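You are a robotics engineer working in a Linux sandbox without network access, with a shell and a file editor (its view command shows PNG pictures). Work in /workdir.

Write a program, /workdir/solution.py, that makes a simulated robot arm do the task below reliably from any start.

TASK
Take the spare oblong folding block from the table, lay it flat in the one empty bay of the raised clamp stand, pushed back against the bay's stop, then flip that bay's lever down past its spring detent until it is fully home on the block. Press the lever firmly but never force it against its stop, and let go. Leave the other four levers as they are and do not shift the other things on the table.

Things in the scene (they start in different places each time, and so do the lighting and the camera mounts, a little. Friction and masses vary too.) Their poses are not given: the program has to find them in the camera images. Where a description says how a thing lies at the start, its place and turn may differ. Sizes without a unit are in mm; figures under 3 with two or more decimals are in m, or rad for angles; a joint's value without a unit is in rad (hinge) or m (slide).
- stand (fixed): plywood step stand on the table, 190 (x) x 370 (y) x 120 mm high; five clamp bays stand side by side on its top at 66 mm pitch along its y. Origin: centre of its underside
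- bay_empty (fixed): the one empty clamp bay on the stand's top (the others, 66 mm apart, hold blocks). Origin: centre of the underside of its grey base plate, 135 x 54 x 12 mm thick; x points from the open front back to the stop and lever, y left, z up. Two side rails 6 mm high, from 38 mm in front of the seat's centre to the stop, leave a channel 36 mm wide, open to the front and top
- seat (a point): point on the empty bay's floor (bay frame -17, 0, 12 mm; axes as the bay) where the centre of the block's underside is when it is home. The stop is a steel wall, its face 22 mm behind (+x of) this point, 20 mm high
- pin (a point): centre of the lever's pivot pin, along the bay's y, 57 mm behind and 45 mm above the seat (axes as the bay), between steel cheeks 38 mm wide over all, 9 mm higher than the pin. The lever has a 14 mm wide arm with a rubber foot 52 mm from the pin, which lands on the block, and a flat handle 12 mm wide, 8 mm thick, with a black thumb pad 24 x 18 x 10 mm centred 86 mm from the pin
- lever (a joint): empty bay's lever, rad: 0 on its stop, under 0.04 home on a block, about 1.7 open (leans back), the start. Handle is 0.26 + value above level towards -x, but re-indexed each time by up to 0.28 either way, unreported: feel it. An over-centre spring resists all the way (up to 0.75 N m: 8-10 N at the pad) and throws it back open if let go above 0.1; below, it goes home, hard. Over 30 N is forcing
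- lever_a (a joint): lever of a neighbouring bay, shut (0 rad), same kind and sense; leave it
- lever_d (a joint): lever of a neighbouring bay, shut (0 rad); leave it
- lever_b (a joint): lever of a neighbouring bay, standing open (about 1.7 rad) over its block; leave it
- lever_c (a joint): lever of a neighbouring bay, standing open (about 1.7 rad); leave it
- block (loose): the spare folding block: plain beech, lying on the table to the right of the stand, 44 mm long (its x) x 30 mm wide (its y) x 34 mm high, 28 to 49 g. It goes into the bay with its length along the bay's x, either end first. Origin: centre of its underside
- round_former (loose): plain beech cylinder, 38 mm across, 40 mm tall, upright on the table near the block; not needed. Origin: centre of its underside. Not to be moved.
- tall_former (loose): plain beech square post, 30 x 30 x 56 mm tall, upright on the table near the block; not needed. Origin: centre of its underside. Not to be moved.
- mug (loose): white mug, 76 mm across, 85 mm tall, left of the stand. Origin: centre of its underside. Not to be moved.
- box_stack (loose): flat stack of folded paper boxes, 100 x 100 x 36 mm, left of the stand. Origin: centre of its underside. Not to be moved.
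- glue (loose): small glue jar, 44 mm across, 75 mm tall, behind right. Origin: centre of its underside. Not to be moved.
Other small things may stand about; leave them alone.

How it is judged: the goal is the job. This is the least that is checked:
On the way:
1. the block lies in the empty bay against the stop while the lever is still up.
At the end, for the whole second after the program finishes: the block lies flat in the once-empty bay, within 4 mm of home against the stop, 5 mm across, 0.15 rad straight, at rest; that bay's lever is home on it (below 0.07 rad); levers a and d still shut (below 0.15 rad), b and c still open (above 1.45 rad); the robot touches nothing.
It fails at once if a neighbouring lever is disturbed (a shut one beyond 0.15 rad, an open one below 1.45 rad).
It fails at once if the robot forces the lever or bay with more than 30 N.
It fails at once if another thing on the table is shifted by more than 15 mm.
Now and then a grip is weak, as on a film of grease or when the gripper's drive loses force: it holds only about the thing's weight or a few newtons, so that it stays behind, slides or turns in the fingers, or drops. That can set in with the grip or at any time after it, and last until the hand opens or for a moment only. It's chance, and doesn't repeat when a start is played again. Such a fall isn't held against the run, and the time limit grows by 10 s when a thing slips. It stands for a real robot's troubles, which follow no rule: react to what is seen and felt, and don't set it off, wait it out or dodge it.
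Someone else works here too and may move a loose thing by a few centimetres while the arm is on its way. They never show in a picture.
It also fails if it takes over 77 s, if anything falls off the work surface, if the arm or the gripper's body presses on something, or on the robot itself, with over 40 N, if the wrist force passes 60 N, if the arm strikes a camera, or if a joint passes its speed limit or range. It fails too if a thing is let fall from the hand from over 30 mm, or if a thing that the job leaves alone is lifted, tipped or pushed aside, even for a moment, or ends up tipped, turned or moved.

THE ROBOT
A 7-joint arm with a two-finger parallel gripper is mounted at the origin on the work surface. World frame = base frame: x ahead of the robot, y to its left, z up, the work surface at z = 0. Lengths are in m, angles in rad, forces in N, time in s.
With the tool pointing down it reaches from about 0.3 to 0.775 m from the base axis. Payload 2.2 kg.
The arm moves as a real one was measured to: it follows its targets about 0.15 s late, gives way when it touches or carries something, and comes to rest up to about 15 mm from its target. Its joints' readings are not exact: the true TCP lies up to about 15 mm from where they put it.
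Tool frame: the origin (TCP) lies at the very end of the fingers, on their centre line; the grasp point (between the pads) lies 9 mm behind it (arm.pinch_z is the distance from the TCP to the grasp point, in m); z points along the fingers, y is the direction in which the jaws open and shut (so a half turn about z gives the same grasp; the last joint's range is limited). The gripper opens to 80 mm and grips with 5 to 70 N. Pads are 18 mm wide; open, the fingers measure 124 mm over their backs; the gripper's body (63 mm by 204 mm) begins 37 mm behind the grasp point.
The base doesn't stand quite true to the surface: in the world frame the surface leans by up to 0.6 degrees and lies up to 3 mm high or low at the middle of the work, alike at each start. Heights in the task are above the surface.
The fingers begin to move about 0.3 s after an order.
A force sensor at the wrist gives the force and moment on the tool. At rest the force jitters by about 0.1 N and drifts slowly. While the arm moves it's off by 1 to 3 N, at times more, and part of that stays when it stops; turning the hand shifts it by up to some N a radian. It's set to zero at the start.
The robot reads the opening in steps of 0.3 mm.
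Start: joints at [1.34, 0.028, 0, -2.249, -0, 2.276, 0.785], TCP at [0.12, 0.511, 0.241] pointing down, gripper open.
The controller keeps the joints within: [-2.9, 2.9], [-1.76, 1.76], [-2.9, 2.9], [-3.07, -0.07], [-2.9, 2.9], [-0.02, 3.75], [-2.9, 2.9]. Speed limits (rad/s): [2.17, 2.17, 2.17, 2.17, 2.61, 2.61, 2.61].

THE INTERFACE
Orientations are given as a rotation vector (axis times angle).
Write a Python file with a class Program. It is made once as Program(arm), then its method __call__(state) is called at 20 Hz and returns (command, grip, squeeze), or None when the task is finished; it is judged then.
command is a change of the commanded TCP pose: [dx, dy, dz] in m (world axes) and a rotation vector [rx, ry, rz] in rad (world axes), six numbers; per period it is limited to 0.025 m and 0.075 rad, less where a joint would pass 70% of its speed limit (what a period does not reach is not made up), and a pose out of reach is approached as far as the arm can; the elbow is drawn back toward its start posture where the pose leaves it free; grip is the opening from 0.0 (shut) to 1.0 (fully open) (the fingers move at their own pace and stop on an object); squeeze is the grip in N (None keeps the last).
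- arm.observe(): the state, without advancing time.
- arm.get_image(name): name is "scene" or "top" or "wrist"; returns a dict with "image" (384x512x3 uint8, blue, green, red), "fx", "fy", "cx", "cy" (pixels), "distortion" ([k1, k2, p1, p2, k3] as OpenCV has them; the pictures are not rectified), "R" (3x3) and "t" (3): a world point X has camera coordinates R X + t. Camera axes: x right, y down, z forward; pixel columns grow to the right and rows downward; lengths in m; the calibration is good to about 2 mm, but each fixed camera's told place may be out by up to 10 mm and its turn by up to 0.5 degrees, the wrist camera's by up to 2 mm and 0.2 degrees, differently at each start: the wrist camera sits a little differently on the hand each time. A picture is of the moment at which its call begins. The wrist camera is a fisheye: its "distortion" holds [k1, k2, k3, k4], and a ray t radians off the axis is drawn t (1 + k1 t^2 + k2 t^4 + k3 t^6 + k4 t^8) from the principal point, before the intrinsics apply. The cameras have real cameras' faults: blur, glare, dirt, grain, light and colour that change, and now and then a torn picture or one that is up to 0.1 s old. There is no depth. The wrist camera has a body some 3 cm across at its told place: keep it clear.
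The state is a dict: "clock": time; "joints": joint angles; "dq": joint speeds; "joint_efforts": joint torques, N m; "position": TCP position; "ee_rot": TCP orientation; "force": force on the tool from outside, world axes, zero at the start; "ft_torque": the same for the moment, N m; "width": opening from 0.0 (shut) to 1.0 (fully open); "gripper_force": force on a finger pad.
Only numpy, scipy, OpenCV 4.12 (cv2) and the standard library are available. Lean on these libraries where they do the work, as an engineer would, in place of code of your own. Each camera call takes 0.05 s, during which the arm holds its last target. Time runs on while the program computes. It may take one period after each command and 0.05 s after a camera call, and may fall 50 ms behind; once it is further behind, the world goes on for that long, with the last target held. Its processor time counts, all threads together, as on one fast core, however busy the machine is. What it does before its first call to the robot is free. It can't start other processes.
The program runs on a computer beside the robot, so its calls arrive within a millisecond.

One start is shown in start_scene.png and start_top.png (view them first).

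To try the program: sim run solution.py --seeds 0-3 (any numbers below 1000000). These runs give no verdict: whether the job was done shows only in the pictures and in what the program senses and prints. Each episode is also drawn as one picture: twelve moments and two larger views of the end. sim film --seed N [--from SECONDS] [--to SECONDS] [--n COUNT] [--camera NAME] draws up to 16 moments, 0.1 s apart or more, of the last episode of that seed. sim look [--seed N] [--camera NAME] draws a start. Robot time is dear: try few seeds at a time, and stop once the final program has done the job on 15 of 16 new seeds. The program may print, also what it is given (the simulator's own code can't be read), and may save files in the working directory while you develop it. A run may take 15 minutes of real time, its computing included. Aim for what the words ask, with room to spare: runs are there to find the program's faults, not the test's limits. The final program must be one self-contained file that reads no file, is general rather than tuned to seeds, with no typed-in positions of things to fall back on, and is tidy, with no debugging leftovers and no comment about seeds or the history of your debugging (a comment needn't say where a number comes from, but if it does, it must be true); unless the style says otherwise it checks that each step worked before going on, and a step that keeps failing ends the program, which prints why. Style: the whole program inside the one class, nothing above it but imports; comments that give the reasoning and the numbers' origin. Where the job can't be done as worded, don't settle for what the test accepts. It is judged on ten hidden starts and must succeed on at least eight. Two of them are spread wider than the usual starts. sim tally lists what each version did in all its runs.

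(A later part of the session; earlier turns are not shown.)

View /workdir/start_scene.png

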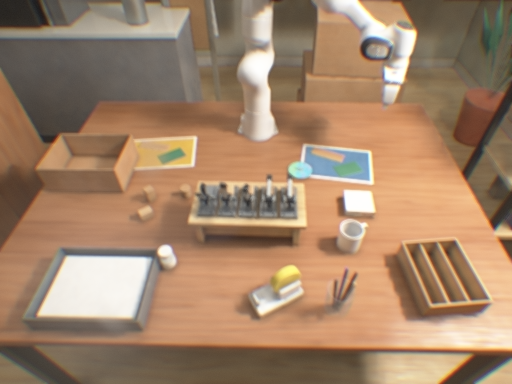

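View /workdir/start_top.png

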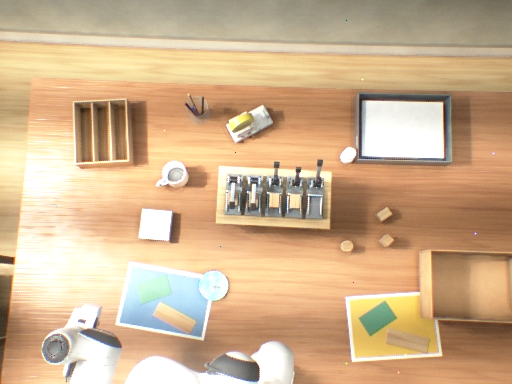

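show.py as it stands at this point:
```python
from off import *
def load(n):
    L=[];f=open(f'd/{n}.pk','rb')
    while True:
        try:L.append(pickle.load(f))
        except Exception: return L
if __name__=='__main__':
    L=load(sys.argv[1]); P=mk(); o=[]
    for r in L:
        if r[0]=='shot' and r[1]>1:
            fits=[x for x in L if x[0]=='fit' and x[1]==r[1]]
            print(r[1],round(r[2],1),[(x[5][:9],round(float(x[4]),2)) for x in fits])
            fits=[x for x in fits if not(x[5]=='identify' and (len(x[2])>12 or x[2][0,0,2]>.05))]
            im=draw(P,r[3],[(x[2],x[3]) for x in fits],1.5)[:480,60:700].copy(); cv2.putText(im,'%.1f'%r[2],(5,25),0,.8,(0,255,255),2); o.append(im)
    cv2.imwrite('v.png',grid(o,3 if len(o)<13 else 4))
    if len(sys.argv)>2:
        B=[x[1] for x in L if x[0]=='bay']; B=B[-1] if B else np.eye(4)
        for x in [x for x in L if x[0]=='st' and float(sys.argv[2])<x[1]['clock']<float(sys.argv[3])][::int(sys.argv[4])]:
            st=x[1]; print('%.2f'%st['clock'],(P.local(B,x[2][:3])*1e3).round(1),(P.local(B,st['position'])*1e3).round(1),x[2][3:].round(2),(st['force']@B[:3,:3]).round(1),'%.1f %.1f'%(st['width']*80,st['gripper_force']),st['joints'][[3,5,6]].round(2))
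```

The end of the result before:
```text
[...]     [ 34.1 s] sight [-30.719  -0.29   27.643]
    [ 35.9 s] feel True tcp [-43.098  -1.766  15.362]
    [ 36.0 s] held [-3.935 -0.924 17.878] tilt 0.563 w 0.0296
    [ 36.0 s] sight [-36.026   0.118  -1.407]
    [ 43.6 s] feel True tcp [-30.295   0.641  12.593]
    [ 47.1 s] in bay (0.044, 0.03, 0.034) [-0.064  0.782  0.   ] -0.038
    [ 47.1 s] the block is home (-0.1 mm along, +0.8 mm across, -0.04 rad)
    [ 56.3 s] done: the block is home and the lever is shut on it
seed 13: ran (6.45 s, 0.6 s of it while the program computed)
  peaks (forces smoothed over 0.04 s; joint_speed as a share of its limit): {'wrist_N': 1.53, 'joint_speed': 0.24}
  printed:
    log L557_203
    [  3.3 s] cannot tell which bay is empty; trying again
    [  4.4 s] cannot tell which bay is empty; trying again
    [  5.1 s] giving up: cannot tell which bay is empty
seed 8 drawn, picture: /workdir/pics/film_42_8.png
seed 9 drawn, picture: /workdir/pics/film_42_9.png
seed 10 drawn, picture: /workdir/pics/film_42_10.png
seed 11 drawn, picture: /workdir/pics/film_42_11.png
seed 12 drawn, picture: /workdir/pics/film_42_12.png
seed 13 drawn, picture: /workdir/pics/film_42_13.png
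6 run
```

```bash
cd /workdir; cat > t7.py <<'E'
from show import *
o=[]
for n in ('L611_8','L557_203','L530_-10','L566_-70'):
    L=load(n); P=mk(); sh={r[1]:P.prepare(dict(r[3]),r[3]['tool']) for r in L if r[0]=='shot'}
    f=[r for r in L if r[0]=='fit'][0]; P.stand=f[3]
    x, y = np.meshgrid(np.linspace(-0.018, 0.018, 7), np.linspace(-0.012, 0.012, 7))
    top = np.c_[x.ravel(), y.ravel(), np.full(x.size, .034)]
    print(n,f[4],P.stand[:3,3],P.heading(P.stand),np.array([np.percentile(P.woodiness(sh[2], P.stand, top + [0, k * .066, 0]), 75) for k in range(-2, 3)]))
    o.append(draw(P,sh[2],[(f[2],f[3])],1.5))
    if n[1:4] in('530','566'):
        o.append(draw(P,sh[3],[(r[2],r[3]) for r in L if r[0]=='fit' and r[1]==3],1.5))
cv2.imwrite('v.png',grid(o,2))
E
python3 t7.py
```

View /workdir/v.png

```text
L611_8 0.5632250556838329 [0.6098 0.0154 0.1376] -0.11374266732245263 [0.4539 0.4255 0.449  0.4327 0.3113]
L557_203 0.5682363513692271 [0.5388 0.1906 0.137 ] -0.08964311748279898 [0.363  0.4964 0.4704 0.3643 0.4201]
L530_-10 0.5841596946928325 [ 0.5358 -0.0113  0.1355] 0.06017514538299178 [0.5404 0.3977 0.4146 0.0036 0.4223]
L566_-70 0.5810560508934554 [ 0.5652 -0.0776  0.1353] 0.0394263076680142 [ 0.4756  0.4741  0.5242 -0.0122  0.4284]
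```

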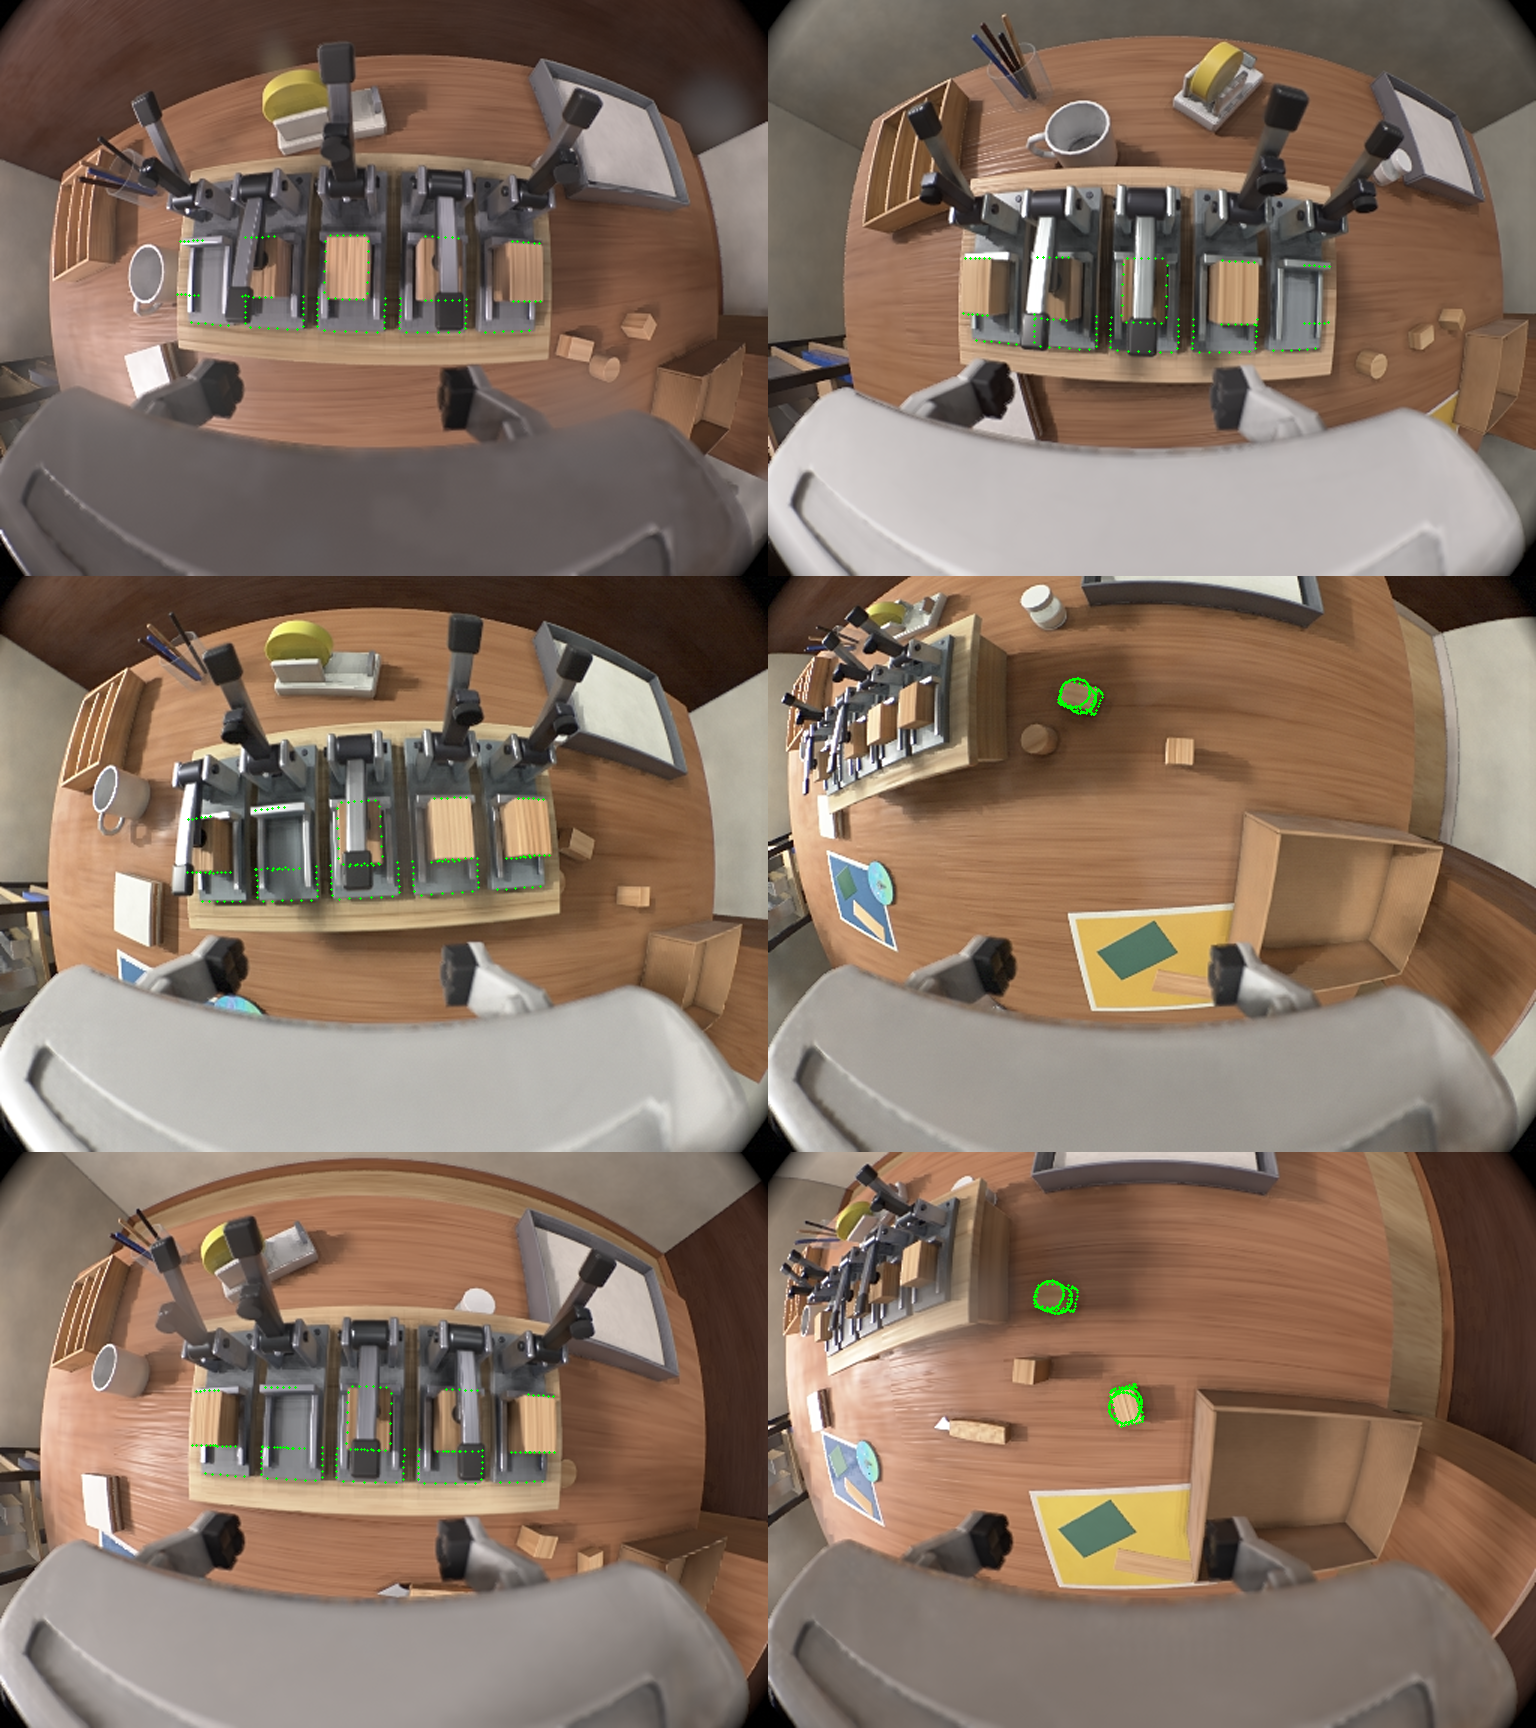

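```bash
cd /workdir; cat > t8.py <<'E'
from show import *
for f in sorted(glob.glob('d/L*')):
    n=f[2:-3]; L=load(n); P=mk(); sh={r[1]:P.prepare(dict(r[3]),r[3]['tool']) for r in L if r[0]=='shot' and r[1]<5}
    f=[r for r in L if r[0]=='fit'][0]; P.stand=f[3]
    x, y = np.meshgrid(np.linspace(-0.02, 0.012, 9), np.linspace(-0.016, 0.016, 17))
    top = np.c_[x.ravel(), y.ravel(), np.full(x.size, .0)]
    print(n,np.array([np.percentile(P.woodiness(sh[2], P.stand, top + [0, k * .066, 0]), 85) for k in range(-2, 3)]).round(2))
    if n=='L530_-10':
        P.table_z=P.stand[2,3]-.132; cells=P.height_map(sh[3],sh[4]); F=[r for r in L if r[0]=='fit' and r[1]==3][0][3]
        own=np.all(np.abs(P.local(F, cells)[:, :2]) < np.array([.022,.015]) + 0.014, axis=1)
        print(P.local(P.stand,F[:3,3]),P.heading(F)-P.heading(P.stand))
        for nm,cl in (('cells',cells[~own]),('stand',P.stand_outline())):
            P.clutter=P.columns(cl)
            for t in (0,.3,.56,.8): print(nm,t,[round(P.gap(P.grasp_pose(F[:3,3],.034,P.heading(F)+k*np.pi/2,t,0),.052+.014*(k%2))*1e3) for k in range(4)])
        im=np.zeros((700,700,3),np.uint8)
        for c in P.local(P.stand,cells): cv2.circle(im,(int(-c[1]*1e3),int(350-c[0]*1e3)),2,tuple(int(v) for v in cv2.applyColorMap(np.uint8([[np.clip((c[2]+.132)*1500,0,255)]]),cv2.COLORMAP_TURBO)[0,0]),-1)
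        for c in P.local(P.stand,P.stand_outline()): cv2.circle(im,(int(-c[1]*1e3),int(350-c[0]*1e3)),1,(255,255,255),-1)
        cv2.imwrite('v.png',im)
E
python3 t8.py; python3 show.py L566_-70 39 47.5 3 | tail -52; cp v.png v2.png; python3 t8.py >/dev/null
```

View /workdir/v.png

```text
L461_128 [0.54 0.54 0.54 0.04 0.48]
L476_182 [ 0.3  -0.21  0.33  0.31  0.33]
L488_167 [0.48 0.02 0.36 0.43 0.45]
L530_-10 [ 0.51  0.39  0.42 -0.04  0.61]
[-0.004  -0.2935 -0.135 ] 1.1414708141443166
cells 0 [0, 0, 0, 0]
cells 0.3 [0, 0, 0, 0]
cells 0.56 [0, 0, 0, 0]
cells 0.8 [0, 2, 0, 0]
stand 0 [30, 3, 35, 3]
stand 0.3 [53, 9, 5, 0]
stand 0.56 [64, 14, 0, 0]
stand 0.8 [74, 20, 0, 0]
L551_182 [0.5  0.53 0.04 0.53 0.62]
L557_203 [-0.04  0.51  0.49  0.43  0.49]
L566_-7 [ 0.52  0.43 -0.05  0.52  0.59]
L566_-70 [ 0.53  0.49  0.52 -0.01  0.59]
L566_101 [ 0.51 -0.04  0.47  0.66  0.51]
L581_41 [ 0.49 -0.03  0.42  0.41  0.47]
L611_8 [0.45 0.46 0.45 0.46 0.01]
L614_116 [ 0.44  0.41  0.31 -0.06  0.42]
L620_137 [ 0.53  0.45 -0.11  0.44  0.48]
L623_59 [ 0.51  0.44 -0.01  0.59  0.7 ]
39.77 [-39.    3.   18.9] [-37.2   2.3  17.7] [0.05 0.55 0.  ] [ 0.1 -0.1 -0.1] 44.2 0.0 [-2.64  3.39  0.37]
39.92 [-39.    3.   19.3] [-36.9   2.4  17.3] [0.05 0.55 0.  ] [-0.  0. -0.] 45.8 0.0 [-2.64  3.39  0.39]
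40.07 [-39.   3.  25.] [-36.6   2.6  16.9] [0.05 0.55 0.  ] [-0.1 -0.2 -0.1] 46.1 0.0 [-2.64  3.39  0.42]
40.22 [-39.    3.   37.6] [-35.1   3.5  18.9] [0.05 0.55 0.  ] [-0.5 -0.3 -0.4] 46.1 0.0 [-2.64  3.39  0.44]
40.37 [-39.    3.   52.9] [-31.3   4.9  29.6] [0.05 0.55 0.  ] [ 0.2 -0.4 -0.4] 46.1 0.0 [-2.64  3.39  0.49]
40.52 [-39.    3.   61.6] [-28.4   7.4  47.9] [0.05 0.55 0.  ] [ 0.3 -0.3  0.9] 46.1 0.0 [-2.64  3.35  0.57]
40.67 [-39.1   3.   63.7] [-31.2   6.3  61.6] [0.05 0.55 0.  ] [ 0.4 -0.3  1.2] 46.1 0.0 [-2.66  3.31  0.64]
40.82 [-40.7   3.   64.1] [-36.8   4.4  64.5] [0.05 0.55 0.07] [-0.   0.3  0.7] 46.1 0.0 [-2.67  3.28  0.66]
40.97 [-44.    3.2  64.8] [-41.1   5.   63.9] [0.05 0.55 0.22] [-0.2 -0.4 -0.8] 46.1 0.0 [-2.68  3.26  0.66]
41.12 [-49.    3.4  65.8] [-43.9   6.9  66.3] [0.05 0.55 0.44] [-0.   0.2 -0.2] 35.3 0.0 [-2.68  3.25  0.6 ]
41.27 [-54.5   3.6  66.8] [-47.6   6.5  68.5] [0.05 0.55 0.68] [ 0.4 -0.9  0.5] 20.4 0.0 [-2.69  3.25  0.57]
41.42 [-59.4   3.8  67.5] [-53.    5.3  68.7] [0.05 0.55 0.9 ] [-0.3  0.   0.3] 5.7 0.0 [-2.7   3.25  0.57]
41.57 [-63.8   3.9  68. ] [-61.7   3.1  66.1] [0.05 0.56 1.09] [ 0.2 -1.8 -0.5] 0.3 0.0 [-2.7   3.25  0.57]
41.72 [-67.6   4.1  68.3] [-69.3   3.8  63.4] [0.05 0.56 1.26] [ 0.6 -0.6 -0.5] 0.3 0.0 [-2.69  3.25  0.56]
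41.87 [-70.6   4.2  68.5] [-72.3   4.4  64. ] [0.05 0.56 1.39] [-0.2  0.  -0.5] 0.3 0.0 [-2.67  3.25  0.51]
42.02 [-72.9   4.3  68.6] [-74.5   1.1  64.4] [0.05 0.56 1.49] [ 0.2 -0.5  0.4] 0.3 0.0 [-2.65  3.25  0.44]
42.17 [-74.2   4.3  68.7] [-75.3   1.6  65.5] [0.05 0.56 1.55] [-0.2 -0.2 -0.1] 0.3 0.0 [-2.64  3.25  0.37]
42.32 [-74.7   4.4  68.6] [-75.2   3.5  67.5] [0.05 0.56 1.57] [-0.2 -0.4 -0.4] 0.3 0.0 [-2.63  3.25  0.29]
42.47 [-74.7   4.4  63.9] [-74.5   3.8  68.7] [0.05 0.56 1.57] [-0.2 -0.   0.1] 0.3 0.0 [-2.63  3.22  0.22]
42.62 [-74.7   4.4  52.7] [-74.5   3.4  68.4] [0.05 0.56 1.57] [ 0.5 -0.2  0.4] 0.3 0.0 [-2.63  3.21  0.17]
42.77 [-74.7   4.4  38.2] [-77.1   1.3  59.3] [0.05 0.56 1.57] [ 0.  -0.7 -0. ] 0.3 0.0 [-2.63  3.21  0.15]
42.92 [-74.7   4.4  26.4] [-79.    4.6  49.5] [0.05 0.56 1.57] [-0.2 -0.3 -0.5] 0.3 0.0 [-2.62  3.22  0.16]
43.07 [-74.7   4.4  19.6] [-79.    7.6  46. ] [0.05 0.56 1.57] [-0.3 -0.1 -0. ] 0.3 0.0 [-2.58  3.23  0.35]
43.22 [-74.7   4.4  17.7] [-79.3   8.9  44.2] [0.05 0.56 1.57] [-0.1  0.6 -0.1] 0.3 0.0 [-2.53  3.21  0.57]
43.37 [-74.7   4.4  17.7] [-79.1   4.4  37.4] [0.05 0.56 1.57] [-0.3 -0.2  0.6] 0.3 0.0 [-2.51  3.18  0.68]
43.52 [-74.7   4.4  17.7] [-77.9   1.   27. ] [0.05 0.56 1.57] [-0.1 -0.5 -0.2] 0.3 0.0 [-2.49  3.13  0.75]
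43.67 [-74.7   4.4  17.7] [-74.9   3.   17.1] [0.05 0.56 1.57] [-0.1 -0.6 -0.8] 0.3 0.0 [-2.47  3.09  0.8 ]
43.82 [-74.7   4.4  17.7] [-71.4   6.7  12. ] [0.05 0.56 1.57] [-0.2 -0.4 -0.4] 0.3 0.0 [-2.46  3.07  0.82]
43.97 [-74.7   4.4  17.7] [-69.8   7.6  12.1] [0.05 0.56 1.57] [-0.1 -0.1 -0.2] 0.3 0.0 [-2.46  3.07  0.82]
44.12 [-74.7   4.4  17.7] [-68.9   6.9  14.6] [0.05 0.56 1.57] [-0.  -0.2 -0.2] 0.3 0.0 [-2.46  3.07  0.82]
44.27 [-74.7   4.4  17.7] [-68.2   6.5  16.8] [0.05 0.56 1.57] [ 0.  -0.4  0.3] 0.3 0.0 [-2.46  3.07  0.82]
44.42 [-74.7   4.4  17.7] [-70.1   5.7  17.5] [0.05 0.56 1.57] [ 0.  -0.6  0.1] 0.3 0.0 [-2.46  3.07  0.82]
44.57 [-74.7   4.4  17.7] [-73.3   4.6  17.5] [0.05 0.56 1.57] [ 0.1 -0.1 -0.3] 0.3 0.0 [-2.47  3.07  0.82]
44.72 [-74.7   4.4  17.7] [-75.6   2.9  17.9] [0.05 0.56 1.57] [-0.2 -0.5  0.1] 0.3 0.0 [-2.48  3.07  0.82]
44.87 [-74.7   4.4  17.7] [-76.5   1.7  18.6] [0.05 0.56 1.57] [ 0.  -0.4 -0.1] 0.3 0.0 [-2.48  3.07  0.82]
45.02 [-72.7   4.4  17.7] [-76.3   1.7  19. ] [0.05 0.56 1.57] [-0.1 -0.3 -0.2] 0.3 0.0 [-2.48  3.07  0.82]
45.17 [-66.7   4.4  17.7] [-75.8   2.9  19.1] [0.05 0.56 1.57] [ 0.  -0.4  0.3] 0.3 0.0 [-2.48  3.07  0.82]
45.32 [-60.7   4.5  17.7] [-73.8   4.2  18.5] [0.05 0.56 1.57] [-0.4 -0.  -0.2] 0.3 0.0 [-2.48  3.07  0.81]
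45.47 [-54.7   4.5  17.7] [-67.6   3.7  20.2] [0.05 0.56 1.57] [-0.  -0.2  0.3] 0.3 0.0 [-2.47  3.07  0.78]
45.62 [-48.7   4.6  17.7] [-60.8   3.4  21.5] [0.05 0.56 1.57] [-0.  0.  0.] 0.3 0.0 [-2.45  3.07  0.76]
45.77 [-43.9   4.6  17.7] [-54.1   3.6  21.3] [0.05 0.56 1.57] [-0.4 -0.   0.3] 0.3 0.1 [-2.44  3.07  0.72]
45.92 [-40.1   4.7  17.7] [-47.8   3.9  20.1] [0.05 0.56 1.57] [0.1 0.  0.2] 0.3 0.1 [-2.42  3.07  0.7 ]
46.07 [-37.2   4.7  17.7] [-42.6   4.4  18.2] [0.05 0.56 1.57] [-0.3 -0.2  0.1] 0.3 0.1 [-2.41  3.07  0.68]
46.22 [-34.9   4.7  17.7] [-38.4   4.7  16.6] [0.05 0.56 1.57] [-0.2 -0.4  0.1] 0.3 0.1 [-2.39  3.07  0.66]
46.37 [-32.6   4.7  17.7] [-35.2   4.7  15.8] [0.05 0.56 1.57] [-0.2 -0.2  0.4] 0.3 0.1 [-2.38  3.07  0.65]
46.52 [-30.4   4.7  17.7] [-32.5   4.6  15.5] [0.05 0.56 1.57] [-3.2 -0.6  2.4] 0.3 1.7 [-2.38  3.07  0.65]
46.67 [-33.1   4.6  15.4] [-32.2   4.6  15.2] [0.05 0.56 1.57] [-6.6 -0.7  6.4] 0.3 3.3 [-2.38  3.08  0.64]
46.82 [-38.    4.6  16.7] [-32.6   4.6  13.6] [0.05 0.56 1.57] [-1.1 -0.7  1.3] 0.3 0.7 [-2.37  3.08  0.64]
46.97 [-45.8   4.6  20.8] [-33.5   5.1  12.3] [0.05 0.56 1.57] [ 0.4 -0.3 -0.4] 0.3 0.0 [-2.37  3.08  0.65]
47.12 [-51.4   4.6  30.9] [-35.6   6.9  13.2] [0.05 0.56 1.57] [ 0.3 -0.1 -0.6] 0.3 0.0 [-2.37  3.1   0.66]
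47.27 [-55.6   4.5  50.5] [-39.1   8.4  19.1] [0.05 0.56 1.57] [-0.5  0.5 -0.7] 0.3 0.0 [-2.38  3.13  0.67]
47.42 [-58.    4.5  70.7] [-42.    8.2  34.2] [0.05 0.56 1.57] [-0.2 -0.6  0.2] 0.3 0.0 [-2.42  3.19  0.57]
```

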